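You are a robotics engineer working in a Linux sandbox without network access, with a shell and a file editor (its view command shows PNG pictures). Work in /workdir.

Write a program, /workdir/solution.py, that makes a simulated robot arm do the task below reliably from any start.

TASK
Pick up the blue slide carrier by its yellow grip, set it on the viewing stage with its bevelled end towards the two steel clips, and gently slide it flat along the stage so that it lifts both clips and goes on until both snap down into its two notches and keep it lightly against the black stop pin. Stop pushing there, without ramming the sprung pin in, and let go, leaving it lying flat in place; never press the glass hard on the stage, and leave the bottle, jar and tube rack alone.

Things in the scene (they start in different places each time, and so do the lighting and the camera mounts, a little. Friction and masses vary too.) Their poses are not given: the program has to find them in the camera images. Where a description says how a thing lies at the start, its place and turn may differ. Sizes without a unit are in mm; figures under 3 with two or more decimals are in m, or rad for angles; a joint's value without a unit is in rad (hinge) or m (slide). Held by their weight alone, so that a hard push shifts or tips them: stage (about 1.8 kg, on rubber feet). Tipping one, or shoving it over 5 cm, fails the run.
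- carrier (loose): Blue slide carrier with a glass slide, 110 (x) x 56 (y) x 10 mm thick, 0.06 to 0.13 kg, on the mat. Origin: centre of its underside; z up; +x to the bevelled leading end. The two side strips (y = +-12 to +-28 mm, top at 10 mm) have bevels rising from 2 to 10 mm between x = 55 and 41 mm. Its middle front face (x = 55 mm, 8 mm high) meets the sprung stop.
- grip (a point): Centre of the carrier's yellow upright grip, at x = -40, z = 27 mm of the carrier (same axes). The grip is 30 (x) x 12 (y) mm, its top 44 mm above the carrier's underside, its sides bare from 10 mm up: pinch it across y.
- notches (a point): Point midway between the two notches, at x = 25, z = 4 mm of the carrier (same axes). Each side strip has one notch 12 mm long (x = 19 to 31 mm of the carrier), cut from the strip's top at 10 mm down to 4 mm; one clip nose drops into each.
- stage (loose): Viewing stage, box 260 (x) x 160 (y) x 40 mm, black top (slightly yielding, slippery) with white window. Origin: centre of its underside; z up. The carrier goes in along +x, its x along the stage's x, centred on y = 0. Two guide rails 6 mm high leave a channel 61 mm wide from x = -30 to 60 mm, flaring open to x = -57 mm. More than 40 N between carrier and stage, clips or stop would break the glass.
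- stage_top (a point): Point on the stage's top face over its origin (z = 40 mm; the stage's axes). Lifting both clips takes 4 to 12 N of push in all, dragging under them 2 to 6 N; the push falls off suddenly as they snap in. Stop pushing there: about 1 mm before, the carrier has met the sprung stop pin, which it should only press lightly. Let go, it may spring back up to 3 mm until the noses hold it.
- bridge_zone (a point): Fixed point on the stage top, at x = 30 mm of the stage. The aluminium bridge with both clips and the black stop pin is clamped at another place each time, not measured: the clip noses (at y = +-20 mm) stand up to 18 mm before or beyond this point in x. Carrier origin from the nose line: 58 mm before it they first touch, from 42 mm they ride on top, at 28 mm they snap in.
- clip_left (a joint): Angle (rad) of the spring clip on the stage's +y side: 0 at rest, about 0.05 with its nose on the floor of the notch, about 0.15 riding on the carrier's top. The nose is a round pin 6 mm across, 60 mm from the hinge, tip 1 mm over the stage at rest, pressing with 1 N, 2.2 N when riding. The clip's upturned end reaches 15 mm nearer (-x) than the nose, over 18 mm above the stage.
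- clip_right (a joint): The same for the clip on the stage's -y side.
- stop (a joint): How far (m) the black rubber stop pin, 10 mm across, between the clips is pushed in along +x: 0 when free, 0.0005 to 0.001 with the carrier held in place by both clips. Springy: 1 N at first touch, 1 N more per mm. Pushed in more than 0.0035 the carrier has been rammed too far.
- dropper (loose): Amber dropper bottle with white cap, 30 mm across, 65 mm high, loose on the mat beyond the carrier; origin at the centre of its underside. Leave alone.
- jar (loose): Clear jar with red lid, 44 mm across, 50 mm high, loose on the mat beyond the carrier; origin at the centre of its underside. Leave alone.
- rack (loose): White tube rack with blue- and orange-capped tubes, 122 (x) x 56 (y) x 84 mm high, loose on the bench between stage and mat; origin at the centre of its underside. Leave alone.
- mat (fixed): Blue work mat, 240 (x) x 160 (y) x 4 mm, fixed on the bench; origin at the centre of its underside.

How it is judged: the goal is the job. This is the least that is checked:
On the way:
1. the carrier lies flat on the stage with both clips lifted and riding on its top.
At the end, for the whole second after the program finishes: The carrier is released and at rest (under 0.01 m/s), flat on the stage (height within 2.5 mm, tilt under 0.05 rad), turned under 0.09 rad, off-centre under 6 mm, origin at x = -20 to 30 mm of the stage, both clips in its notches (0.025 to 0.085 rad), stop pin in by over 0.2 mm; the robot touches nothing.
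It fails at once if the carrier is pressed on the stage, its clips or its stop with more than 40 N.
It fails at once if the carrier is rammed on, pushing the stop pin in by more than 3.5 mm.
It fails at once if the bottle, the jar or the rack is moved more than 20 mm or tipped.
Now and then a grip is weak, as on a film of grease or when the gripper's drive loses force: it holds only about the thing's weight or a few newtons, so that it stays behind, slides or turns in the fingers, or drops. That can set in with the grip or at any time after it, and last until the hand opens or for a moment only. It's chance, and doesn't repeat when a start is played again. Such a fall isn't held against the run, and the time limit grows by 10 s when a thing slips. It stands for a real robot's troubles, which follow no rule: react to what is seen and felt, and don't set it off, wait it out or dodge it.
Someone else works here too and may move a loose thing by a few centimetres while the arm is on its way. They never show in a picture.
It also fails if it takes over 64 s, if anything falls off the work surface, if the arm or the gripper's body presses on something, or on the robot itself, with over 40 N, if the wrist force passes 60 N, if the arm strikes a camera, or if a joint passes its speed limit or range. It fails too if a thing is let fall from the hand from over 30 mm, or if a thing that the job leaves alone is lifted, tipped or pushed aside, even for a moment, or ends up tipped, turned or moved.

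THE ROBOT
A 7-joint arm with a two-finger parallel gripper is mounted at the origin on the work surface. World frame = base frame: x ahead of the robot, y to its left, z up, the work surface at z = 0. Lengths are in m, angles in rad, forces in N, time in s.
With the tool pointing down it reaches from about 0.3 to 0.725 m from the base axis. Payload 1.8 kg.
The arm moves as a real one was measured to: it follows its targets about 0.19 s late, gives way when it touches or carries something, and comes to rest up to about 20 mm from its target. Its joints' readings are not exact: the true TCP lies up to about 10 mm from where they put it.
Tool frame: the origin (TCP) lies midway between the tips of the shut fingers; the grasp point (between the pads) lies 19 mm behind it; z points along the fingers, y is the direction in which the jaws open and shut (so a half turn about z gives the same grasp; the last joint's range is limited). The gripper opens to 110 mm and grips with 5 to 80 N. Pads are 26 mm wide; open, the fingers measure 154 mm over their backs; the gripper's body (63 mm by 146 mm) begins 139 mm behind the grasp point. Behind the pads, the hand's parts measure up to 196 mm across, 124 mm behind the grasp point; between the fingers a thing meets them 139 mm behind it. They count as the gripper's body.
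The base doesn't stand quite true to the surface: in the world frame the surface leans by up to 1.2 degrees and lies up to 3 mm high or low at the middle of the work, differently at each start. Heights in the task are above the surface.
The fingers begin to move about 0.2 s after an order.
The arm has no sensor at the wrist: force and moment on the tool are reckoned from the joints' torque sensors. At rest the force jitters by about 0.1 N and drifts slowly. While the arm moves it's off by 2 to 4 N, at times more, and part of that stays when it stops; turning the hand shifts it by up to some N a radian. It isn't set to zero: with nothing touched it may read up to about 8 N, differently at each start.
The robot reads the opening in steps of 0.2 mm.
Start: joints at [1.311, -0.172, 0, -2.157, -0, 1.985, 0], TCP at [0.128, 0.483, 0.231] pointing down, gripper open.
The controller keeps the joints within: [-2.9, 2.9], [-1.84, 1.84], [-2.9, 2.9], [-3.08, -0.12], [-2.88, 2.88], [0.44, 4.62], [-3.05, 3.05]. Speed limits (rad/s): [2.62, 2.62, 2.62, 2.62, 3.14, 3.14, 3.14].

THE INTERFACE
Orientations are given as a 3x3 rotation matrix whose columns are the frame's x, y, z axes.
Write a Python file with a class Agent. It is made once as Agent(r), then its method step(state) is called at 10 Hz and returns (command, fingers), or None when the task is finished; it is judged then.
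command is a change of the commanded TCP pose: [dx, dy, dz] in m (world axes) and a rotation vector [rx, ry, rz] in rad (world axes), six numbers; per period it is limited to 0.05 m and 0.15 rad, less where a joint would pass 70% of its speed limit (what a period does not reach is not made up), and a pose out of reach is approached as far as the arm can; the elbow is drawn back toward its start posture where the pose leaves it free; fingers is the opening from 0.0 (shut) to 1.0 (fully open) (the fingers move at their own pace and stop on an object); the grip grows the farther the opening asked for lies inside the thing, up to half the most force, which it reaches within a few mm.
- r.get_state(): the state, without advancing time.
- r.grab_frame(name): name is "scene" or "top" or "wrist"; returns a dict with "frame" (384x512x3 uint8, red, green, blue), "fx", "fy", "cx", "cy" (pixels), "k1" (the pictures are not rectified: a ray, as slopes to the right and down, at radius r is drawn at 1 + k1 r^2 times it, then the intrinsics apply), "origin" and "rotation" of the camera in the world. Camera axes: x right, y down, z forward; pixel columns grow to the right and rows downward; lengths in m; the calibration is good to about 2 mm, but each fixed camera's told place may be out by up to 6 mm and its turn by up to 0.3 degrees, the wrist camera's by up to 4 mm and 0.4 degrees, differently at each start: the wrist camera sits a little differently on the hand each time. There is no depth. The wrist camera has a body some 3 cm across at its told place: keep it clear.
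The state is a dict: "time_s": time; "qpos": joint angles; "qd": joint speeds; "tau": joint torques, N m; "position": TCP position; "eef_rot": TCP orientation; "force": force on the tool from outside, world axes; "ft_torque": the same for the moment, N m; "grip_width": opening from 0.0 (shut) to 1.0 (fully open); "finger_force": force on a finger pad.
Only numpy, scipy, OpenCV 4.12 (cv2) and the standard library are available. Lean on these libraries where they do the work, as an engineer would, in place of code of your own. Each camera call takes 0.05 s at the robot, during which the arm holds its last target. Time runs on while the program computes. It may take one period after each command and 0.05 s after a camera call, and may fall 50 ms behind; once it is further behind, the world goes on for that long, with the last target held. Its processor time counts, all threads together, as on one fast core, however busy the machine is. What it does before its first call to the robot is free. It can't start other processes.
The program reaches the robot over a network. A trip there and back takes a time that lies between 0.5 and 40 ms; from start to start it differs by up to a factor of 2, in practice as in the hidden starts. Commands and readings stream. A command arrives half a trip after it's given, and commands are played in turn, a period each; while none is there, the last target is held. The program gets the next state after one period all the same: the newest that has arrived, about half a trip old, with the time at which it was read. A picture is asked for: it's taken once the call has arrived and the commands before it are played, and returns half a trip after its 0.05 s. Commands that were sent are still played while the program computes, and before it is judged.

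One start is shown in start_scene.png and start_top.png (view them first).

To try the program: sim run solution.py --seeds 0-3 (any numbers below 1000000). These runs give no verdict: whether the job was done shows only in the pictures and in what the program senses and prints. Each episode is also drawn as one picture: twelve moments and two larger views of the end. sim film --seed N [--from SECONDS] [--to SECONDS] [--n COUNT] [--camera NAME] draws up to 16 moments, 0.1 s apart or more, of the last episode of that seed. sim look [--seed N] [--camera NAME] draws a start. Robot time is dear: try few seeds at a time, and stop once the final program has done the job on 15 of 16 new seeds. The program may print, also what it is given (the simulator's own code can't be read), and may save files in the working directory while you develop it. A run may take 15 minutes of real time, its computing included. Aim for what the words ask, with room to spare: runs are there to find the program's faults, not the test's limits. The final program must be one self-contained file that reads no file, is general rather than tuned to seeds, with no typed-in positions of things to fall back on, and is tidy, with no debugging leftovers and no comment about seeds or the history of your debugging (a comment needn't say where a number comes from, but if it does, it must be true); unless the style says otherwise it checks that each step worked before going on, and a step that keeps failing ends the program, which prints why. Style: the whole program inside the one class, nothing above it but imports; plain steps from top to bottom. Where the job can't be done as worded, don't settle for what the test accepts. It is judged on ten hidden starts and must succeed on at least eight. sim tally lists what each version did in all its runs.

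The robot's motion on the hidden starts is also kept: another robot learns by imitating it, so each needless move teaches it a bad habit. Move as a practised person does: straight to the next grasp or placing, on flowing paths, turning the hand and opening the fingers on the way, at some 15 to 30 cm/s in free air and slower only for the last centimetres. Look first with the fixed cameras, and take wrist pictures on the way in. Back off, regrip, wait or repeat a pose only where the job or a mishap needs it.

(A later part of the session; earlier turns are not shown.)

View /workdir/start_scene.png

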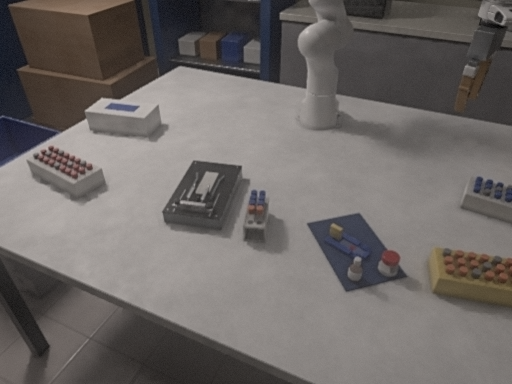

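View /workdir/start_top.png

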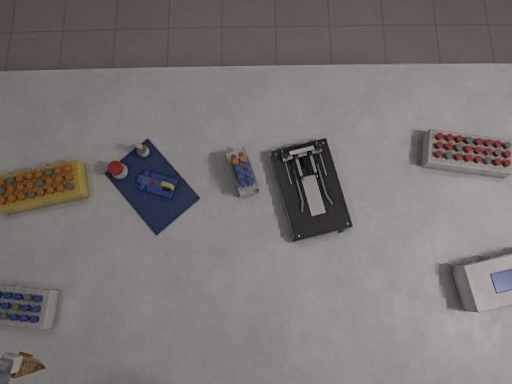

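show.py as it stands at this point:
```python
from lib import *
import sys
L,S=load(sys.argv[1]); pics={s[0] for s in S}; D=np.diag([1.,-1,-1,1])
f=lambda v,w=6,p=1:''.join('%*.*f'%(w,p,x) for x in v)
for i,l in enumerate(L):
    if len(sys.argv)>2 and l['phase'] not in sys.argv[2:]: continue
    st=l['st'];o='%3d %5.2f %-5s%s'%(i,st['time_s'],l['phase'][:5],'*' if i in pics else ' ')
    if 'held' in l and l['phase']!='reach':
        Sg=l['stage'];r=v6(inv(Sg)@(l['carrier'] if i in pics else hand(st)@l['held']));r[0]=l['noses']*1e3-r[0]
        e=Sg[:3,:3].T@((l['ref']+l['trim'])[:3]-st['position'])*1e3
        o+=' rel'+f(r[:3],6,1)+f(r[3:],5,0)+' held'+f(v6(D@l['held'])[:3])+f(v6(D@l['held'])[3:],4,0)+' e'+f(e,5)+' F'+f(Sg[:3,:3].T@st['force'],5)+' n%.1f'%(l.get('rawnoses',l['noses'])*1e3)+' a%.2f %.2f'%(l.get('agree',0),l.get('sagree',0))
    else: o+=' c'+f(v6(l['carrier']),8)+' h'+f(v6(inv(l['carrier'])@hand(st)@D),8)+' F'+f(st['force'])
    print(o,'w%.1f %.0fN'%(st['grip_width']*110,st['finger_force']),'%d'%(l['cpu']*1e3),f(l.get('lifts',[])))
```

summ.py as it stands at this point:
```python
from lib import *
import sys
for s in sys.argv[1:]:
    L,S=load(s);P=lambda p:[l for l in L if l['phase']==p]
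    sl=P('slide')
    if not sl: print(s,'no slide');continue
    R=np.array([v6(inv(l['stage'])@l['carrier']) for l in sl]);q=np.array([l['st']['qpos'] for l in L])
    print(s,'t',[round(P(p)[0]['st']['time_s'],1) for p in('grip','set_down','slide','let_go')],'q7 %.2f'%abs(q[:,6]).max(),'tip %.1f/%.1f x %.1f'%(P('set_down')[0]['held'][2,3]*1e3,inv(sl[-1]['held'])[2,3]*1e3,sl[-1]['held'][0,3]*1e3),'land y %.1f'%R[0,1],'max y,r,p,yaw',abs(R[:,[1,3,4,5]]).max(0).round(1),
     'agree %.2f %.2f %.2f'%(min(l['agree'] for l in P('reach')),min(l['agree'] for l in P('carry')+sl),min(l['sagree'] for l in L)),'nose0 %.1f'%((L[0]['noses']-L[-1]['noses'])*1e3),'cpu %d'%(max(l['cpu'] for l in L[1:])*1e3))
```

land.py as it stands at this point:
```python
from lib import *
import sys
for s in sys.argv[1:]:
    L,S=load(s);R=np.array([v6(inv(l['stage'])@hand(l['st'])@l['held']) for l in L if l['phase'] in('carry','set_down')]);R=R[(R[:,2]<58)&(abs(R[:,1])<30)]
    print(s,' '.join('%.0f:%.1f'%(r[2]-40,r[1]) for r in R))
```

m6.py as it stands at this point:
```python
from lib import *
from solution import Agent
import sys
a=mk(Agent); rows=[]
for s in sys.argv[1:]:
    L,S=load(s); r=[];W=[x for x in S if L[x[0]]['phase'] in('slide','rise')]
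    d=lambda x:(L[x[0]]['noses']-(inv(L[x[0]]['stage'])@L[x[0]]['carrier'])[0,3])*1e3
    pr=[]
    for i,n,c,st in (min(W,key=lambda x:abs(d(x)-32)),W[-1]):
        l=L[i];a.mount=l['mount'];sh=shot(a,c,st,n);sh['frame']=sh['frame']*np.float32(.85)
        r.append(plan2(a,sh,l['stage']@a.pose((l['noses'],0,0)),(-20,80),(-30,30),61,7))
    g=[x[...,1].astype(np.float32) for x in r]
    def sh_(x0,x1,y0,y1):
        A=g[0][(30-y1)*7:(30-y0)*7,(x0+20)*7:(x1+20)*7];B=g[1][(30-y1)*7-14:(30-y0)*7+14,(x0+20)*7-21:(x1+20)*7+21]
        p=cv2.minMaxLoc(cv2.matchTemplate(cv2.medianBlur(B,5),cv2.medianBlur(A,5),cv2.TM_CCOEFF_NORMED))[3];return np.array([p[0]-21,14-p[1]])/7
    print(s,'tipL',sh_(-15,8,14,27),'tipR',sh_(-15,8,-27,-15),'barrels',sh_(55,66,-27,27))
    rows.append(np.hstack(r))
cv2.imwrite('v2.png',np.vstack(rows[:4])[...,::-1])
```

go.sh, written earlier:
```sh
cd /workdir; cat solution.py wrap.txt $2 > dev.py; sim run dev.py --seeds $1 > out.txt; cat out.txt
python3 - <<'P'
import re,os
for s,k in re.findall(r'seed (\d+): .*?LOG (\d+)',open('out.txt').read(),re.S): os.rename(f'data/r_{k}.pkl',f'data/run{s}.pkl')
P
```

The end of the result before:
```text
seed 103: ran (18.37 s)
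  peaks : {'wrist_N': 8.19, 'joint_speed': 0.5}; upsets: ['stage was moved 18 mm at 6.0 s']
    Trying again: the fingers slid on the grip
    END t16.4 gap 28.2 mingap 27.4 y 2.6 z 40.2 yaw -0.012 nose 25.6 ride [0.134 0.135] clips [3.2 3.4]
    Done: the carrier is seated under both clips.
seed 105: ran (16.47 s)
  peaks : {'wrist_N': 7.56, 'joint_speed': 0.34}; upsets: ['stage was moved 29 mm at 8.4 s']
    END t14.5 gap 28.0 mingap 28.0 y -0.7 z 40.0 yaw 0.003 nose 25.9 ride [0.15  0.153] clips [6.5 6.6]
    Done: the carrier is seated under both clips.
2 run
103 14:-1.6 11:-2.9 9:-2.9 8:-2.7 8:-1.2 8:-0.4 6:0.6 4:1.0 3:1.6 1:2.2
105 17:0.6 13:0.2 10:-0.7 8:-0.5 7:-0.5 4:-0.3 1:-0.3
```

```bash
cd /workdir; python3 show.py 103 set_down slide let_go| cut -c1-170 | head -50
```

```text
 68  8.04 set_d  rel  75.2  -0.7  58.6    2    9    4 held  37.7   0.3 -19.4   0 -16   4 e  4.5 -3.5 -8.2 F -1.2 -1.4  2.7 n25.4 a0.98 0.99 w9.9 40N 3 
 69  8.14 set_d  rel  75.7  -1.6  53.5    2   11    3 held  37.7   0.3 -19.4   0 -16   4 e  4.7 -2.3 -3.0 F -0.7 -0.9  3.1 n25.4 a0.98 0.99 w9.9 40N 4 
 70  8.24 set_d* rel  76.9  -2.9  50.4    2    9    2 held  37.7   0.3 -19.4  -0 -17   4 e  5.3 -0.8 -0.0 F -1.0 -0.4  2.5 n26.0 a0.98 0.99 w9.9 40N 22 
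 71  8.41 set_d  rel  76.9  -2.9  48.8    3    5    1 held  37.7   0.3 -19.4  -0 -17   4 e  5.3 -0.1  1.9 F -1.6 -1.4  2.3 n26.0 a0.98 0.99 w9.9 40N 1 
 72  8.51 set_d* rel  76.3  -2.6  48.4    4    3    1 held  37.7   0.3 -19.4  -0 -17   4 e  4.5  0.2  2.4 F -1.7 -2.6  2.9 n26.0 a0.96 1.00 w9.9 40N 33 
 73  8.68 set_d  rel  74.9  -1.2  47.9    6    1    3 held  37.7   0.3 -19.4  -0 -17   4 e  2.5 -0.9 -0.1 F -2.6 -1.0  1.4 n26.0 a0.96 1.00 w9.9 40N 1 
 74  8.78 set_d* rel  74.3  -0.3  47.6    7   -0    4 held  37.7   0.3 -19.4  -0 -17   5 e  1.3 -1.4 -2.7 F -1.6 -1.1  1.7 n26.1 a0.99 0.99 w9.9 40N 23 
 75  8.94 set_d  rel  74.2   0.6  45.9    8   -3    5 held  37.7   0.3 -19.4  -0 -17   5 e  0.5 -2.4 -3.8 F -1.4 -3.7  2.6 n26.1 a0.99 0.99 w9.9 40N 2 
 76  9.04 set_d  rel  74.7   1.0  44.5    8   -4    4 held  37.7   0.3 -19.4  -0 -17   5 e  0.5 -3.0 -4.5 F -0.8 -1.2  3.8 n26.1 a0.99 0.99 w9.9 40N 2 
 77  9.14 set_d  rel  75.3   1.6  42.7    8   -5    4 held  37.7   0.3 -19.4  -0 -17   5 e  0.7 -3.8 -4.4 F -1.4 -0.8  3.5 n26.1 a0.99 0.99 w9.9 40N 2 
 78  9.24 set_d  rel  76.0   2.2  40.8    9   -7    3 held  37.7   0.3 -19.4  -0 -17   5 e  1.2 -4.9 -3.4 F  0.4 -1.5  5.3 n26.1 a0.99 0.99 w9.9 40N 2 
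 79  9.34 slide* rel  75.6   1.4  40.1    9   -9   -0 held  37.6   0.1 -20.2  -0 -17   3 e  5.6 -4.7 -3.2 F -2.0  0.3  5.6 n26.1 a0.97 0.99 w9.9 40N 33 
 80  9.51 slide* rel  75.1   0.9  40.1    9  -12   -1 held  37.6   0.1 -20.2  -0 -17   2 e 10.1 -4.2 -3.1 F -2.5  1.4  7.2 n26.1 a0.99 0.99 w9.9 40N 25 
 81  9.68 slide* rel  74.2   1.3  40.0    8  -12    3 held  37.6   0.1 -20.3  -0 -17   2 e 14.4 -4.5 -3.2 F -3.1 -0.1  6.0 n25.9 a0.99 0.99 w9.9 40N 26 
 82  9.84 slide* rel  71.7   2.6  40.0    5  -12    1 held  37.6   0.0 -20.4  -0 -17  -1 e 16.0 -6.1 -3.2 F -4.2 -3.2  4.4 n25.8 a0.97 0.99 w9.9 40N 20 
 83 10.01 slide* rel  66.9   2.6  39.9    3  -14    1 held  37.6   0.1 -20.5  -0 -17  -0 e 14.4 -6.3 -3.3 F -2.9 -2.5  4.2 n25.4 a0.99 0.99 w9.9 40N 26 
 84 10.17 slide* rel  61.2   2.5  40.0   -0  -16    3 held  37.6   0.1 -20.6  -0 -16   0 e 10.4 -6.5 -3.3 F -4.4 -1.6  5.0 n25.4 a0.98 0.99 w9.9 40N 20 
 85 10.32 slide* rel  56.6   2.4  39.9   -3  -18    4 held  37.4   0.1 -20.7  -0 -17   1 e  7.4 -6.5 -3.4 F -4.0 -0.0  5.5 n25.2 a0.99 1.00 w9.9 40N 31 
 86 10.48 slide* rel  55.9   2.3  40.0   -3  -16    6 held  37.5   0.3 -20.4  -0 -17   2 e 11.3 -6.5 -3.2 F -4.7  0.3  7.0 n25.3 a0.97 1.00 w9.9 40N 19 
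 87 10.64 slide* rel  56.0   2.3  39.9   -2  -12    6 held  37.5   0.3 -20.2  -0 -17   3 e 16.3 -6.7 -3.2 F -6.4  0.2  6.8 n25.4 a0.98 1.00 w9.9 40N 26 
 88 10.80 slide* rel  55.9   2.3  40.0   -0   -5    6 held  37.7   0.2 -19.9  -0 -17   3 e 21.2 -6.8 -3.2 F -9.0  1.1  6.4 n25.4 a0.96 1.00 w9.9 40N 20 
 89 10.96 slide* rel  53.1   1.6  40.1   -0   -1    6 held  37.8   0.3 -19.7  -0 -17   4 e 21.7 -6.2 -3.2 F -8.0 -0.7  6.6 n25.3 a0.97 0.99 w9.9 40N 28 
 90 11.12 slide* rel  49.5   0.9  39.9   -0    2    7 held  37.8   0.3 -19.7  -0 -17   6 e 19.3 -5.4 -3.2 F -9.1 -0.9  6.7 n25.4 a0.94 0.99 w9.9 40N 29 
 91 11.28 slide* rel  47.1   0.6  40.0   -0    4    5 held  37.8   0.3 -19.5  -0 -17   6 e 18.2 -4.8 -3.2 F -8.8 -0.6  7.7 n25.6 a0.97 0.98 w9.9 40N 30 
 92 11.43 slide* rel  45.1   0.3  40.0   -1    5    3 held  37.9   0.3 -19.5  -0 -17   5 e 18.6 -4.4 -3.2 F -9.0  0.8  8.1 n25.3 a0.96 0.99 w9.9 40N 32 
 93 11.59 slide* rel  44.2   0.2  40.1   -1    5    2 held  37.9   0.3 -19.4  -0 -17   5 e 19.9 -4.1 -3.2 F -9.9  0.3  6.8 n25.5 a0.96 0.99 w9.9 40N 28 
 94 11.75 slide* rel  43.9   0.3  40.2   -0    5    0 held  36.3   0.2 -19.2  -0 -17   4 e 20.4 -4.0 -3.0 F -3.5 -2.0  3.6 n25.5 a0.92 0.99 w11.1 10N 32 
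 95 11.91 let_g* rel  41.1   0.7  40.0   -2    4   -4 held  34.6   0.1 -19.2  -0 -17  -0 e  4.0 -1.4  2.3 F -7.7 -1.5  4.8 n25.4 a0.86 0.98 w9.2 40N 33 
 96 12.07 let_g  rel  37.3   1.0  40.1   -2    1   -3 held  34.6   0.1 -19.2  -0 -17  -0 e -0.0 -1.6  2.2 F -4.6 -2.2  5.0 n25.4 a0.86 0.98 w9.2 40N 2 
 97 12.17 let_g  rel  36.9   1.1  40.1   -2    1   -4 held  34.6   0.1 -19.2  -0 -17  -0 e -0.4 -1.7  2.2 F -3.3 -1.6  4.0 n25.4 a0.86 0.98 w9.2 40N 1 
 98 12.27 let_g  rel  36.8   1.3  40.0   -1    0   -4 held  34.6   0.1 -19.2  -0 -17  -0 e -0.5 -2.0  2.3 F -2.4 -1.8  2.0 n25.4 a0.86 0.98 w30.0 0N 1 
111 13.62 slide* rel  36.8   1.4  40.1   12   13  -14 held  40.3   0.0 -18.8  -0   0   2 e  2.7  1.1  2.4 F -1.9 -1.7  2.9 n25.4 a0.96 1.00 w9.5 40N 68   14.2  15.0
112 13.84 slide* rel  36.8   1.4  40.1   12   12  -13 held  40.3   0.1 -18.8  -0   0   3 e  4.7  0.7  0.8 F -1.9 -2.4  3.3 n25.3 a0.98 1.00 w9.5 40N 36   14.2  14.7
113 14.00 slide* rel  36.9   1.4  40.1   13   12  -14 held  40.3   0.0 -18.8  -0   0   2 e  6.7  0.4 -0.3 F -2.9 -1.9  4.1 n25.3 a0.96 1.00 w9.5 40N 36   14.2  14.4
114 14.16 slide* rel  36.8   1.4  40.0   13   11  -14 held  40.3   0.0 -18.8  -0   0   2 e  8.6  0.2 -1.1 F -3.5 -2.2  4.6 n25.3 a0.97 1.00 w9.5 40N 46   14.1  14.4
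115 14.32 slide* rel  36.8   1.4  40.0   14   11  -14 held  40.3   0.0 -18.8  -0   0   3 e 10.6 -0.1 -1.7 F -4.4 -1.8  5.3 n25.4 a0.96 1.00 w9.5 40N 35   14.2  14.2
116 14.47 slide* rel  36.8   1.4  40.1   14   11  -14 held  40.2  -0.0 -18.8  -0   0   3 e 12.5 -0.2 -2.1 F -4.8 -2.2  5.7 n25.4 a0.94 1.00 w9.5 40N 41   13.9  14.3
117 14.63 slide* rel  36.7   1.5  40.0   14   10  -16 held  40.3  -0.0 -18.8  -0   0   1 e 14.2 -0.4 -2.4 F -4.9 -2.8  5.7 n25.4 a0.93 1.00 w9.5 40N 39   13.4  15.0
118 14.79 slide* rel  36.1   1.7  40.1   14    9  -20 held  40.2  -0.1 -18.9  -0   0  -5 e 15.2 -0.8 -2.6 F -4.3 -2.1  2.8 n25.5 a0.94 1.00 w9.5 40N 52   13.1  13.7
119 14.95 slide* rel  35.1   2.4  40.0   14    8  -16 held  40.1  -0.2 -19.0  -0   0  -1 e 15.2 -1.6 -2.8 F -4.7 -3.7  3.1 n25.5 a0.96 0.98 w9.5 40N 43   13.2  13.9
120 15.11 slide* rel  34.8   2.4  40.1   14    7  -15 held  40.1  -0.3 -19.0  -0   0  -1 e 16.5 -1.8 -2.8 F -4.9 -4.4  3.0 n25.5 a0.94 0.98 w9.5 40N 40   13.6  15.0
121 15.27 slide* rel  34.8   2.5  40.1   15    7  -16 held  40.1  -0.3 -19.0  -0   0  -2 e 18.3 -1.8 -2.9 F -5.4 -4.3  3.1 n25.5 a0.94 0.98 w9.5 40N 43   13.7  15.2
122 15.43 slide* rel  34.4   2.5  40.0   15    6  -14 held  40.1  -0.3 -19.1  -0   0  -1 e 19.3 -1.8 -2.9 F -6.3 -4.5  2.8 n25.6 a0.96 0.97 w9.5 40N 30   12.9  14.1
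123 15.59 slide* rel  32.9   2.5  40.0   14    5  -11 held  40.1  -0.3 -19.1  -0   0  -1 e 18.2 -1.7 -3.0 F -5.9 -3.3  3.2 n25.7 a0.94 0.96 w9.5 40N 34   13.6  12.9
124 15.76 slide* rel  30.0   2.5  40.0   13    2   -7 held  40.0  -0.3 -19.2  -0   0   0 e 14.3 -1.6 -3.0 F -2.4 -2.9  2.7 n25.6 a0.94 0.97 w9.5 40N 45   13.6  12.9
125 15.93 let_g* rel  27.4   2.6  39.9   11   -2   -5 held  39.8  -0.2 -19.4  -0   0  -0 e  2.8 -0.4  2.2 F -5.0 -2.4  4.1 n25.6 a0.95 0.97 w9.5 40N 43    3.5   1.4
126 16.09 let_g  rel  27.4   2.6  39.9   11   -2   -5 held  39.8  -0.2 -19.4  -0   0  -0 e  2.8 -0.4  2.3 F -4.6 -2.0  4.5 n25.6 a0.95 0.97 w9.5 40N 1    3.5   1.4
127 16.19 let_g  rel  27.5   2.5  39.9   11   -2   -4 held  39.8  -0.2 -19.4  -0   0  -0 e  2.9 -0.2  2.3 F -3.4 -0.6  4.2 n25.6 a0.95 0.97 w9.5 40N 1    3.5   1.4
128 16.29 let_g  rel  27.3   2.8  39.9   12   -2   -3 held  39.8  -0.2 -19.4  -0   0  -0 e  2.7 -0.5  2.3 F -1.6 -1.8  2.5 n25.6 a0.95 0.97 w30.3 0N 1    3.5   1.4
```

```bash
cd /workdir; md5sum solution.py; bash go.sh 200-211; python3 summ.py $(seq 200 211); python3 land.py $(seq 200 211); python3 m6.py $(seq 200 211)
```

```text
28091d9aaab4b6cbc1b5d8641049513d  solution.py
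seed 200: ran (22.89 s)
  peaks : {'wrist_N': 7.78, 'joint_speed': 0.32}
    Trying again: the carrier shifted in the fingers
    Trying again: the fingers slid on the grip
    END t20.9 gap 27.8 mingap 27.8 y -2.2 z 40.1 yaw -0.003 nose 44.8 ride [0.155 0.154] clips [7.6 6.3]
    Done: the carrier is seated under both clips.
seed 201: ran (17.14 s)
  peaks : {'wrist_N': 8.89, 'joint_speed': 0.31}
    END t15.2 gap 27.8 mingap 27.4 y 0.8 z 40.3 yaw 0.000 nose 30.1 ride [0.143 0.143] clips [5.  4.7]
    Done: the carrier is seated under both clips.
seed 202: ran (17.51 s)
  peaks : {'wrist_N': 8.28, 'joint_speed': 0.29}
    END t15.5 gap 28.0 mingap 27.4 y 0.5 z 40.2 yaw 0.008 nose 29.9 ride [0.144 0.144] clips [4.9 4.1]
    Done: the carrier is seated under both clips.
seed 203: ran (14.97 s)
  peaks : {'wrist_N': 7.75, 'joint_speed': 0.24}; upsets: ['stage was moved 23 mm at 6.8 s']
    END t13.0 gap 27.8 mingap 27.4 y -0.4 z 40.2 yaw 0.003 nose 38.6 ride [0.151 0.147] clips [5.5 4.5]
    Done: the carrier is seated under both clips.
seed 204: ran (15.95 s)
  peaks : {'wrist_N': 8.55, 'joint_speed': 0.33}
    END t14.0 gap 27.9 mingap 27.5 y 0.4 z 39.9 yaw -0.003 nose 38.4 ride [0.152 0.148] clips [6.5 6. ]
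    Done: the carrier is seated under both clips.
seed 205: ran (17.7 s)
  peaks : {'wrist_N': 9.38, 'joint_speed': 0.29}; upsets: ['stage was moved 21 mm at 9.6 s']
    END t15.7 gap 27.7 mingap 27.7 y -1.8 z 40.1 yaw -0.001 nose 22.7 ride [0.163 0.166] clips [8.3 7.7]
    Done: the carrier is seated under both clips.
seed 206: ran (18.5 s)
  peaks : {'wrist_N': 9.35, 'joint_speed': 0.32}; upsets: ['stage was moved 22 mm at 9.9 s']
    END t16.5 gap 27.8 mingap 26.9 y 0.3 z 40.1 yaw -0.003 nose 22.0 ride [0.159 0.158] clips [5.6 6.5]
    Done: the carrier is seated under both clips.
seed 207: ran (16.73 s)
  peaks : {'wrist_N': 8.41, 'joint_speed': 0.29}; upsets: ['stage was moved 16 mm at 6.8 s']
    END t14.8 gap 27.8 mingap 27.2 y 0.1 z 40.2 yaw 0.001 nose 29.2 ride [0.156 0.157] clips [7.1 7.4]
    Done: the carrier is seated under both clips.
seed 208: ran (17.95 s)
  peaks : {'wrist_N': 9.34, 'joint_speed': 0.31}
    END t16.0 gap 27.7 mingap 27.4 y -0.0 z 40.2 yaw 0.005 nose 46.4 ride [0.153 0.146] clips [5.2 4.7]
    Done: the carrier is seated under both clips.
seed 209: ran (16.55 s)
  peaks : {'wrist_N': 11.18, 'joint_speed': 0.46}
    END t14.6 gap 28.0 mingap 27.0 y -0.9 z 40.1 yaw -0.001 nose 37.2 ride [0.157 0.147] clips [6.  6.2]
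    Done: the carrier is seated under both clips.
seed 210: ran (14.36 s)
  peaks : {'wrist_N': 9.17, 'joint_speed': 0.31}; upsets: ['stage was moved 23 mm at 6.6 s']
    END t12.4 gap 28.0 mingap 27.9 y 1.2 z 39.6 yaw -0.001 nose 42.1 ride [0.16  0.154] clips [7.1 7.6]
    Done: the carrier is seated under both clips.
seed 211: ran (16.68 s)
  peaks : {'wrist_N': 7.79, 'joint_speed': 0.3}; upsets: ['stage was moved 22 mm at 8.0 s']
    END t14.7 gap 27.6 mingap 27.5 y 1.2 z 39.9 yaw 0.001 nose 21.5 ride [0.164 0.16 ] clips [7.  8.4]
    Done: the carrier is seated under both clips.
12 run
200 15:0.8 11:0.8 9:1.3 8:1.8
201 13:-1.1 12:-1.2 11:-0.9 11:-0.7 11:-0.4 11:-0.3 10:-0.2 8:-0.3 4:-0.4 2:-0.3
202 17:-0.6 13:0.3 12:0.4 10:0.4 8:0.0 4:-0.1 2:-0.1
203 16:-0.3 13:-0.2 12:-0.1 10:0.6 8:0.8 4:0.8 2:0.7
204 14:-0.3 13:-0.3 12:-0.6 10:-0.7 8:-0.9 4:-0.9 2:-0.8
205 15:-0.9 12:-0.8 11:-1.1 9:-0.7 7:-0.5 3:-0.0 1:0.1
206 17:-1.2 13:-0.6 12:-0.4 10:0.1 9:0.2 5:0.2 2:0.1
207 16:0.0 12:0.1 11:0.1 9:0.4 7:0.2 4:0.1 2:0.1
208 16:-1.2 14:-0.8 13:-0.2 13:0.1 11:0.3 9:0.1 4:-0.0 2:0.0
209 16:-2.9 16:-2.0 15:-0.9 14:-0.7 14:-0.6 13:-0.6 10:-0.3 8:-0.4 4:-0.2 2:-0.2
210 16:0.4 13:0.4 11:-0.2 9:-0.6 7:-0.7 3:-0.2
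211 18:-0.2 15:-0.5 13:-0.8 10:-0.3 8:-0.2 5:0.1 2:0.2
200 tipL [-1.  0.] tipR [-1.29  1.  ] barrels [0. 0.]
201 tipL [-1.29  0.  ] tipR [-1.14  0.86] barrels [0. 0.]
202 tipL [-1.29 -0.14] tipR [-1.14  1.  ] barrels [ 0.14 -0.14]
203 tipL [-1.14 -0.14] tipR [-1.43  1.  ] barrels [-0.29  0.  ]
204 tipL [-0.86 -0.14] tipR [-0.86  1.  ] barrels [0. 0.]
205 tipL [-1.71 -0.14] tipR [-1.57  1.14] barrels [0. 0.]
206 tipL [-1.71 -0.14] tipR [-1.57  1.  ] barrels [0. 0.]
207 tipL [-1.43 -0.14] tipR [-1.43  0.86] barrels [-0.14  0.  ]
208 tipL [-1.57  0.14] tipR [-1.43  1.  ] barrels [0. 0.]
209 tipL [-1.29 -0.29] tipR [-1.29  1.  ] barrels [0. 0.]
210 tipL [-0.86 -0.14] tipR [-1.  1.] barrels [0.   0.14]
211 tipL [-1.43  0.29] tipR [-1.43  1.29] barrels [0.   0.14]
Traceback (most recent call last):
  File "/workdir/summ.py", line 8, in <module>
    print(s,'t',[round(P(p)[0]['st']['time_s'],1) for p in('grip','set_down','slide','let_go')],'q7 %.2f'%abs(q[:,6]).max(),'tip %.1f/%.1f x %.1f'%(P('set_down')[0]['held'][2,3]*1e3,inv(sl[-1]['held'])[2,3]*1e3,sl[-1]['held'][0,3]*1e3),'land y %.1f'%R[0,1],'max y,r,p,yaw',abs(R[:,[1,3,4,5]]).max(0).round(1),
                       ~~~~^^^
IndexError: list index out of range
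```

```bash
cd /workdir; python3 show.py 200 carry slide let_go| grep '\*' | sed -n '12,62p' | cut -c1-168; python3 summ.py $(seq 201 211); sim run solution.py --seeds 212-215 | sed "s,(forces.*limit),,"; sim tally | tail -8
python3 - <<'E'
import cv2,glob,numpy as np
t=[]
for s in range(200,216):
    im=cv2.imread(glob.glob(f'pics/film_*_{s}.png')[0]) if glob.glob(f'pics/film_*_{s}.png') else np.zeros((1125,1200,3),np.uint8)
    c=np.hstack([im[695:995,230:430],im[770:1070,730:1060]]).copy();cv2.putText(c,str(s),(4,18),0,.6,(0,255,0),2);t.append(c)
cv2.imwrite('v.png',np.vstack([np.hstack(t[i:i+4]) for i in range(0,16,4)]))
E
```

View /workdir/v.png

```text
 90 10.04 carry* rel  85.3 -18.2 133.7   15   24  -72 held  36.1   0.6 -17.7   0  19  15 e 15.2  5.2-14.0 F  0.6  3.3  3.7 n44.4 a0.00 0.69 w9.7 40N 83 
126 13.78 slide* rel  73.1   0.5  39.6   22   19  -31 held  41.1   0.3 -18.6  -0  -0   8 e 10.8  5.9 -0.8 F  1.3  2.3  3.7 n45.1 a0.88 0.87 w9.5 40N 56 
127 14.00 slide* rel  73.1   0.6  40.0   21   20  -32 held  41.2   0.3 -18.2  -0  -0   7 e 15.8  5.5 -1.5 F  1.3  2.2  3.9 n45.1 a0.93 0.89 w10.6 20N 33 
128 14.17 slide* rel  70.8   0.7  40.2   21   19  -27 held  41.1   0.2 -18.3  -0  -0   7 e 17.6  5.2 -1.9 F -1.0  3.4  3.5 n45.1 a0.91 0.95 w10.6 19N 21 
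129 14.33 slide* rel  65.6   1.1  40.1   23   16  -22 held  41.1   0.2 -18.5  -0  -0   5 e 14.3  4.9 -2.2 F -1.5  2.9  4.1 n45.2 a0.90 0.93 w10.6 19N 21 
130 14.50 slide* rel  60.0   1.9  40.0   24   14  -23 held  41.1   0.1 -18.6  -0  -0   0 e 10.5  4.0 -2.5 F -3.0  2.1  3.8 n45.1 a0.90 0.91 w10.6 19N 32 
131 14.66 slide* rel  56.4   2.3  40.1   24   13  -19 held  40.9  -0.0 -18.4  -0  -0  -0 e 10.2  3.4 -2.5 F -0.6  2.3  6.5 n44.8 a0.90 0.93 w10.6 19N 35 
132 14.82 slide* rel  56.3   2.4  40.2   23   14  -17 held  39.9  -0.1 -17.4  -0  -0  -2 e 13.4  3.1 -2.0 F -0.7  2.6  7.1 n45.0 a0.92 0.94 w10.6 19N 28 
133 14.97 let_g* rel  56.2   2.4  39.9   22   14  -15 held  38.0  -0.1 -16.5  -0  -0  -5 e  2.9  0.9  2.8 F -1.7  2.9  4.7 n44.8 a0.90 0.94 w10.6 19N 32 
155 17.29 slide* rel  56.7   2.4  40.0   19   23  -13 held  40.0  -0.1 -17.8  -0  -0  -4 e -3.3 -1.0  4.2 F  1.6  5.3  3.3 n44.9 a0.94 0.95 w9.5 40N 45 
156 17.51 slide* rel  56.7   2.4  40.0   18   23  -12 held  40.0  -0.1 -17.8  -0  -0  -3 e  1.8 -1.5  2.1 F  1.4  5.5  3.7 n44.9 a0.93 0.95 w9.5 40N 37 
157 17.67 slide* rel  56.6   2.2  40.1   17   24  -12 held  40.0  -0.1 -17.8  -0  -0  -3 e  6.6 -1.7  0.6 F  1.6  5.8  4.5 n44.9 a0.94 0.95 w9.5 40N 31 
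158 17.82 slide* rel  56.2   1.2  40.1   16   24  -10 held  40.0   0.1 -17.8  -0  -0   0 e 11.1 -1.0 -0.4 F -1.0  5.3  2.9 n45.0 a0.90 0.97 w9.5 40N 48 
159 17.98 slide* rel  56.0   0.9  40.1   15   24  -10 held  40.0   0.2 -17.9  -0  -0   2 e 15.9 -0.9 -1.1 F -0.8  5.6  2.7 n44.9 a0.81 0.97 w9.5 40N 26 
160 18.14 slide* rel  55.8   0.7  40.0   14   26   -7 held  39.9   0.2 -17.8  -0  -0   6 e 20.4 -1.1 -1.6 F -3.3  3.7  3.7 n44.8 a0.83 0.96 w9.5 40N 36 
161 18.31 slide* rel  54.5   0.4  40.1   13   30   -9 held  40.0   0.2 -17.6  -0  -0   4 e 23.2 -1.1 -2.0 F -4.2  3.4  5.9 n44.9 a0.76 0.97 w9.5 40N 32 
162 18.48 slide* rel  51.4  -0.0  40.1   12   32   -8 held  40.1   0.2 -17.6  -0  -0   5 e 22.1 -1.0 -2.2 F -5.0  2.5  6.7 n45.0 a0.75 0.99 w9.5 40N 31 
163 18.64 slide* rel  48.3  -0.2  40.1   10   34   -4 held  40.1   0.2 -17.6  -0  -0   7 e 20.7 -1.1 -2.4 F -6.1  2.9  7.9 n45.0 a0.73 0.95 w9.5 40N 34 
164 18.81 slide* rel  46.2  -0.3  40.1   10   34   -4 held  40.0   0.2 -17.7  -0  -0   6 e 20.7 -1.4 -2.5 F -6.2  4.3  7.8 n45.1 a0.74 0.97 w9.5 40N 32 
165 18.98 slide* rel  44.8  -0.3  40.0    9   34   -3 held  40.0   0.2 -17.7  -0  -0   7 e 21.6 -1.7 -2.6 F -4.6  3.0  7.7 n44.9 a0.78 0.96 w9.5 40N 22 
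166 19.14 slide* rel  43.9  -0.4  40.0    8   34   -4 held  40.0   0.2 -17.7  -0  -0   5 e 22.8 -2.0 -2.6 F -6.4  2.8  8.4 n45.1 a0.82 0.98 w9.5 40N 21 
167 19.31 slide* rel  42.4  -0.5  40.1    8   34   -1 held  40.0   0.2 -17.7  -0  -0   7 e 23.1 -2.2 -2.7 F -5.5  3.9  6.5 n45.1 a0.87 0.99 w9.5 40N 24 
168 19.48 slide* rel  36.6  -1.5  40.2    8   31   -1 held  40.0   0.2 -17.8  -0  -0   7 e 14.9 -1.4 -2.7 F -3.5  4.0  5.0 n44.8 a0.96 0.99 w9.5 40N 50   15.8  15.6
169 19.64 slide* rel  32.3  -2.1  40.1    9   29   -2 held  39.9   0.2 -18.0  -0  -0   7 e 10.4 -0.8 -2.7 F -3.9  4.9  4.9 n44.8 a0.94 0.98 w9.5 40N 28   15.8  15.6
170 19.81 slide* rel  31.2  -2.1  40.1    8   29   -2 held  40.0   0.2 -18.0  -0  -0   7 e 10.4 -0.8 -2.7 F -2.2  4.5  4.7 n44.7 a0.97 0.96 w9.5 40N 16   15.8  15.6
171 19.98 slide* rel  31.2  -2.1  40.1    8   30   -4 held  40.0   0.2 -18.1  -0  -0   5 e 11.8 -1.0 -2.7 F -2.2  4.6  4.8 n44.8 a0.98 0.96 w9.5 40N 20   15.8  15.6
172 20.14 slide* rel  31.2  -2.1  40.1    7   30   -3 held  40.0   0.2 -18.1  -0  -0   6 e 13.0 -1.0 -2.7 F -2.7  4.4  5.0 n44.8 a0.97 0.96 w9.5 40N 20   15.8  15.6
173 20.31 slide* rel  30.9  -2.1  40.0    7   31   -2 held  39.9   0.2 -18.2  -0  -0   7 e 13.6 -1.0 -2.7 F -2.5  3.8  4.5 n44.8 a0.96 0.97 w9.5 40N 34   15.8  15.6
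174 20.47 let_g* rel  27.8  -2.2  40.1    8   28   -0 held  39.8   0.2 -18.2  -0  -0   8 e  2.7 -0.2  2.3 F -5.4  5.3 10.9 n44.9 a0.98 0.97 w9.5 40N 41    7.2   6.1
201 t [4.8, 10.1, 10.9, 14.7] q7 0.85 tip 17.3/17.1 x 36.7 land y -0.4 max y,r,p,yaw [ 1.4  5.4 15.1  6.3] agree 0.76 0.79 0.96 nose0 -1.1 cpu 49
202 t [5.2, 10.6, 11.5, 15.1] q7 2.65 tip 19.4/19.2 x 40.5 land y -0.4 max y,r,p,yaw [ 2.  10.5  8.4 10.3] agree 0.76 0.70 0.92 nose0 -0.9 cpu 45
203 t [4.2, 8.7, 9.6, 12.5] q7 1.49 tip 17.2/17.0 x 37.3 land y 0.3 max y,r,p,yaw [ 1.9  8.5  9.7 19.5] agree 0.65 0.79 0.94 nose0 -0.6 cpu 69
204 t [4.7, 9.8, 10.6, 13.5] q7 1.13 tip 16.5/15.8 x 39.1 land y -1.1 max y,r,p,yaw [ 2.1  3.8 12.   5.7] agree 0.75 0.72 0.94 nose0 0.6 cpu 48
205 t [5.8, 11.5, 12.3, 15.3] q7 2.88 tip 18.9/18.0 x 39.7 land y 0.0 max y,r,p,yaw [ 2.2  9.5 11.6 11.5] agree 0.83 0.57 0.96 nose0 -0.7 cpu 49
206 t [5.7, 11.6, 12.5, 16.1] q7 2.71 tip 16.5/15.4 x 39.6 land y -0.2 max y,r,p,yaw [ 2.2  4.6 11.2 16.3] agree 0.78 0.85 0.76 nose0 -1.0 cpu 68
207 t [4.6, 9.5, 10.4, 14.3] q7 1.78 tip 18.8/19.4 x 37.5 land y -0.1 max y,r,p,yaw [ 0.9  4.5 14.4  7.1] agree 0.77 0.56 0.98 nose0 -0.2 cpu 69
208 t [5.5, 10.9, 11.8, 15.5] q7 2.92 tip 17.7/17.4 x 38.4 land y -0.1 max y,r,p,yaw [ 1.6  8.8 13.5 13.2] agree 0.76 0.66 0.89 nose0 -1.4 cpu 58
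209 t [4.2, 9.4, 10.3, 14.1] q7 2.67 tip 18.3/18.6 x 41.2 land y -0.5 max y,r,p,yaw [ 1.  10.   5.2  6.8] agree 0.86 0.61 0.95 nose0 -0.2 cpu 54
210 t [3.5, 8.1, 8.8, 11.9] q7 0.95 tip 19.2/20.1 x 37.1 land y -0.1 max y,r,p,yaw [ 2.  11.6 12.4 13.8] agree 0.77 0.70 0.94 nose0 -0.1 cpu 71
211 t [4.8, 9.9, 10.7, 14.2] q7 2.47 tip 19.6/18.8 x 39.7 land y -0.1 max y,r,p,yaw [ 2.2 10.7  8.8  9.8] agree 0.81 0.80 0.73 nose0 -0.5 cpu 68
seed 212: ran (15.77 s)
  peaks : {'wrist_N': 7.79, 'joint_speed': 0.46}
  printed:
    Done: the carrier is seated under both clips.
seed 213: ran (16.04 s)
  peaks : {'wrist_N': 8.73, 'joint_speed': 0.44}
  printed:
    Done: the carrier is seated under both clips.
seed 214: ran (17.4 s)
  peaks : {'wrist_N': 8.48, 'joint_speed': 0.32}; upsets: ['stage was moved 24 mm at 8.4 s']
  printed:
    Done: the carrier is seated under both clips.
seed 215: ran (17.26 s)
  peaks : {'wrist_N': 8.41, 'joint_speed': 0.29}; upsets: ['stage was moved 25 mm at 8.8 s']
  printed:
    Trying again: the grip lost its force
    Done: the carrier is seated under both clips.
seed 212 drawn, picture: /workdir/pics/film_61_212.png
seed 213 drawn, picture: /workdir/pics/film_61_213.png
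seed 214 drawn, picture: /workdir/pics/film_61_214.png
seed 215 drawn, picture: /workdir/pics/film_61_215.png
4 run
version 7, dev.py: 3 runs, on seeds 9-11; peak wrist force 9 N, highest fall 52 mm, largest shift of a thing to be left alone 0 mm
version 8, dev.py: 1 runs, on seeds 10; peak wrist force 6 N, highest fall 0 mm, largest shift of a thing to be left alone 0 mm
version 9, dev.py: 8 runs, on seeds 12-19; peak wrist force 11 N, highest fall 0 mm, largest shift of a thing to be left alone 0 mm
version 10, dev.py: 1 runs, on seeds 0; peak wrist force 8 N, highest fall 0 mm, largest shift of a thing to be left alone 0 mm
version 11, dev.py: 8 runs, on seeds 100-107; peak wrist force 10 N, highest fall 0 mm, largest shift of a thing to be left alone 0 mm
version 12, dev.py: 2 runs, on seeds 103,105; peak wrist force 8 N, highest fall 0 mm, largest shift of a thing to be left alone 0 mm
version 13, dev.py: 14 runs, on seeds 103,105,200-211; peak wrist force 11 N, highest fall 1 mm, largest shift of a thing to be left alone 0 mm
version 14, solution.py as it stands: 4 runs, on seeds 212-215; peak wrist force 9 N, highest fall 0 mm, largest shift of a thing to be left alone 0 mm
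```

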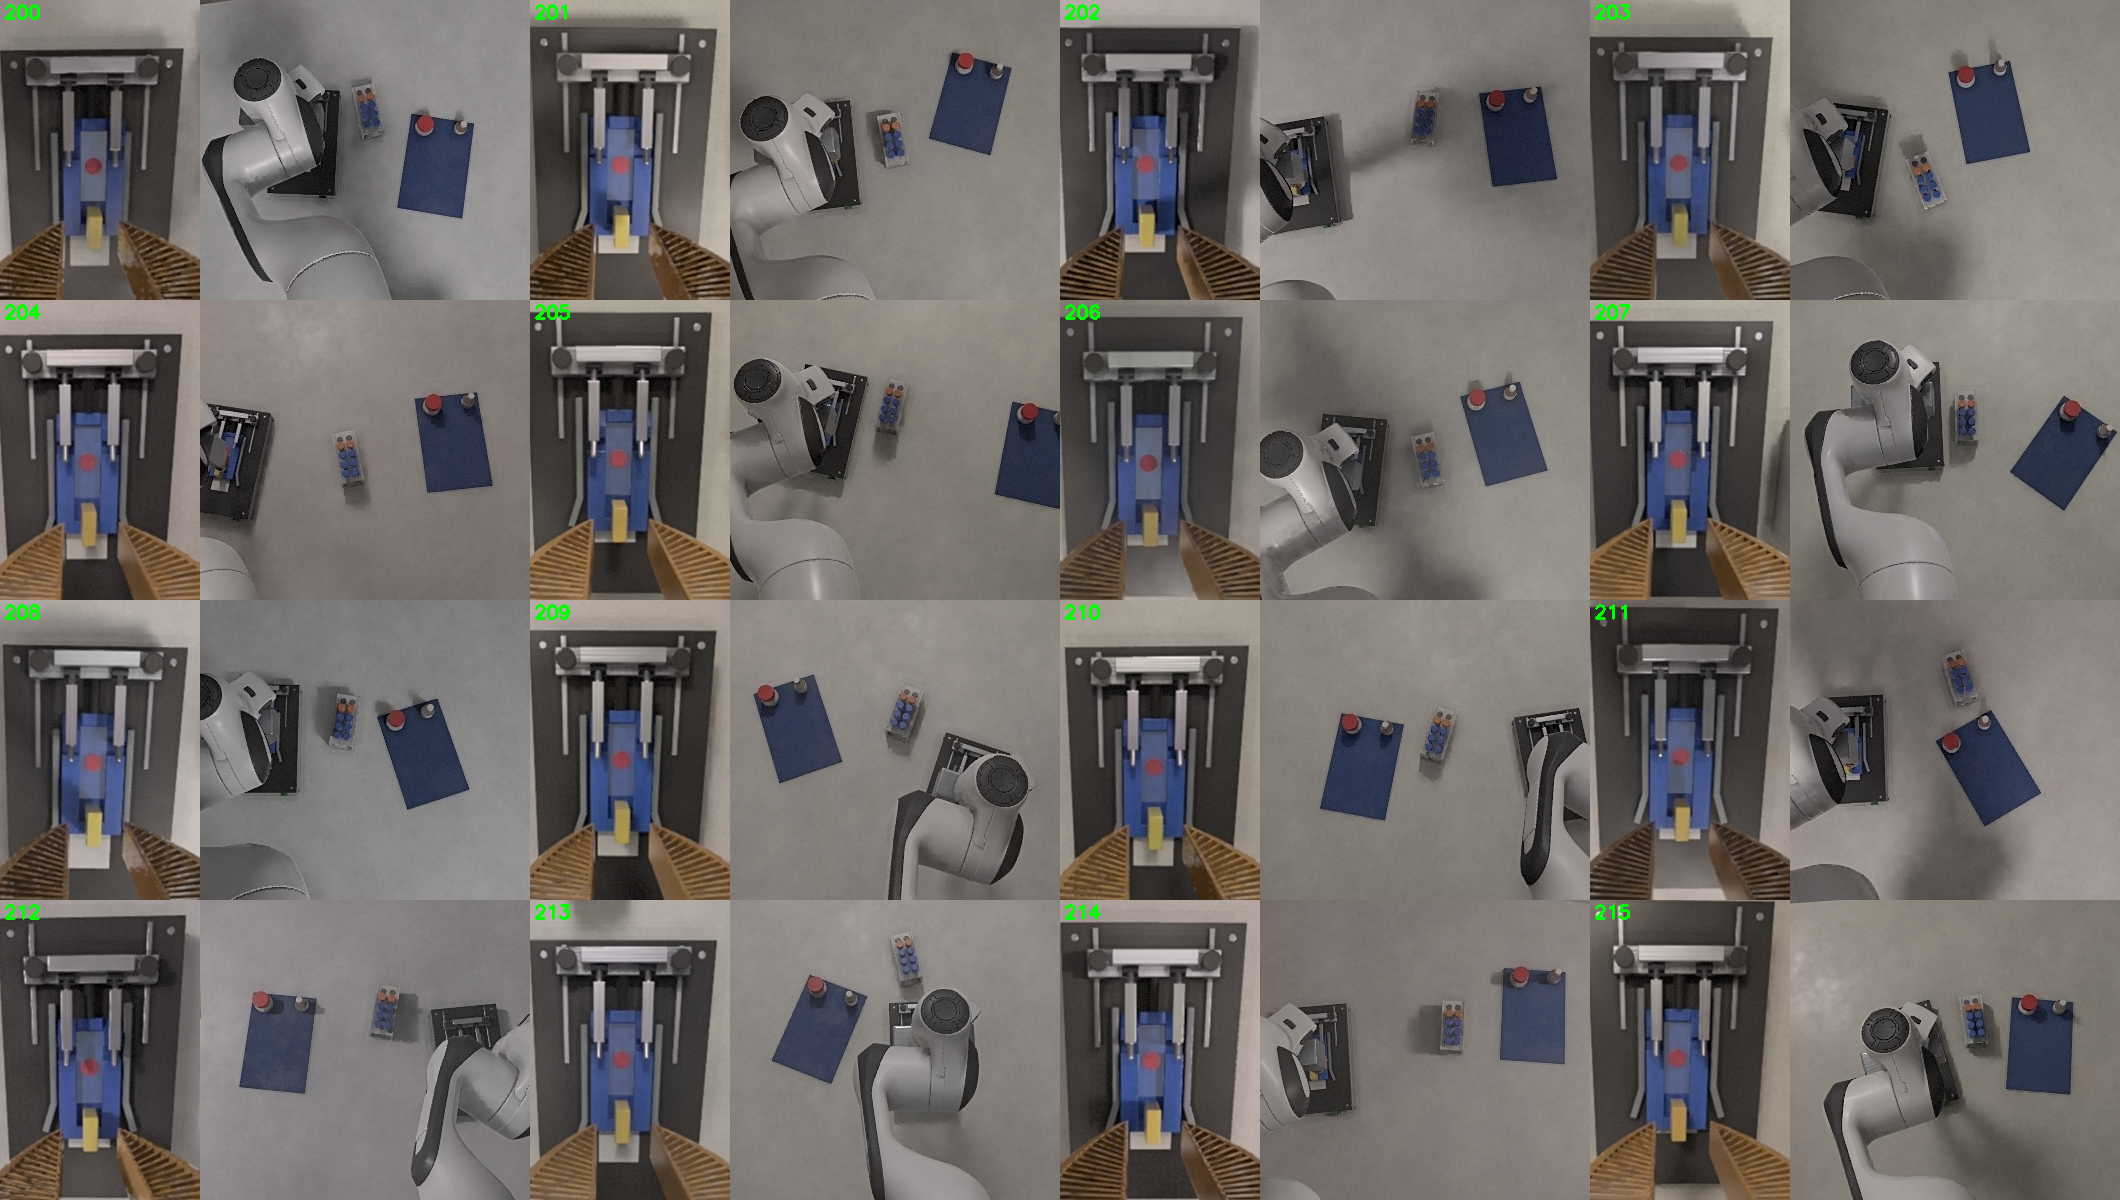

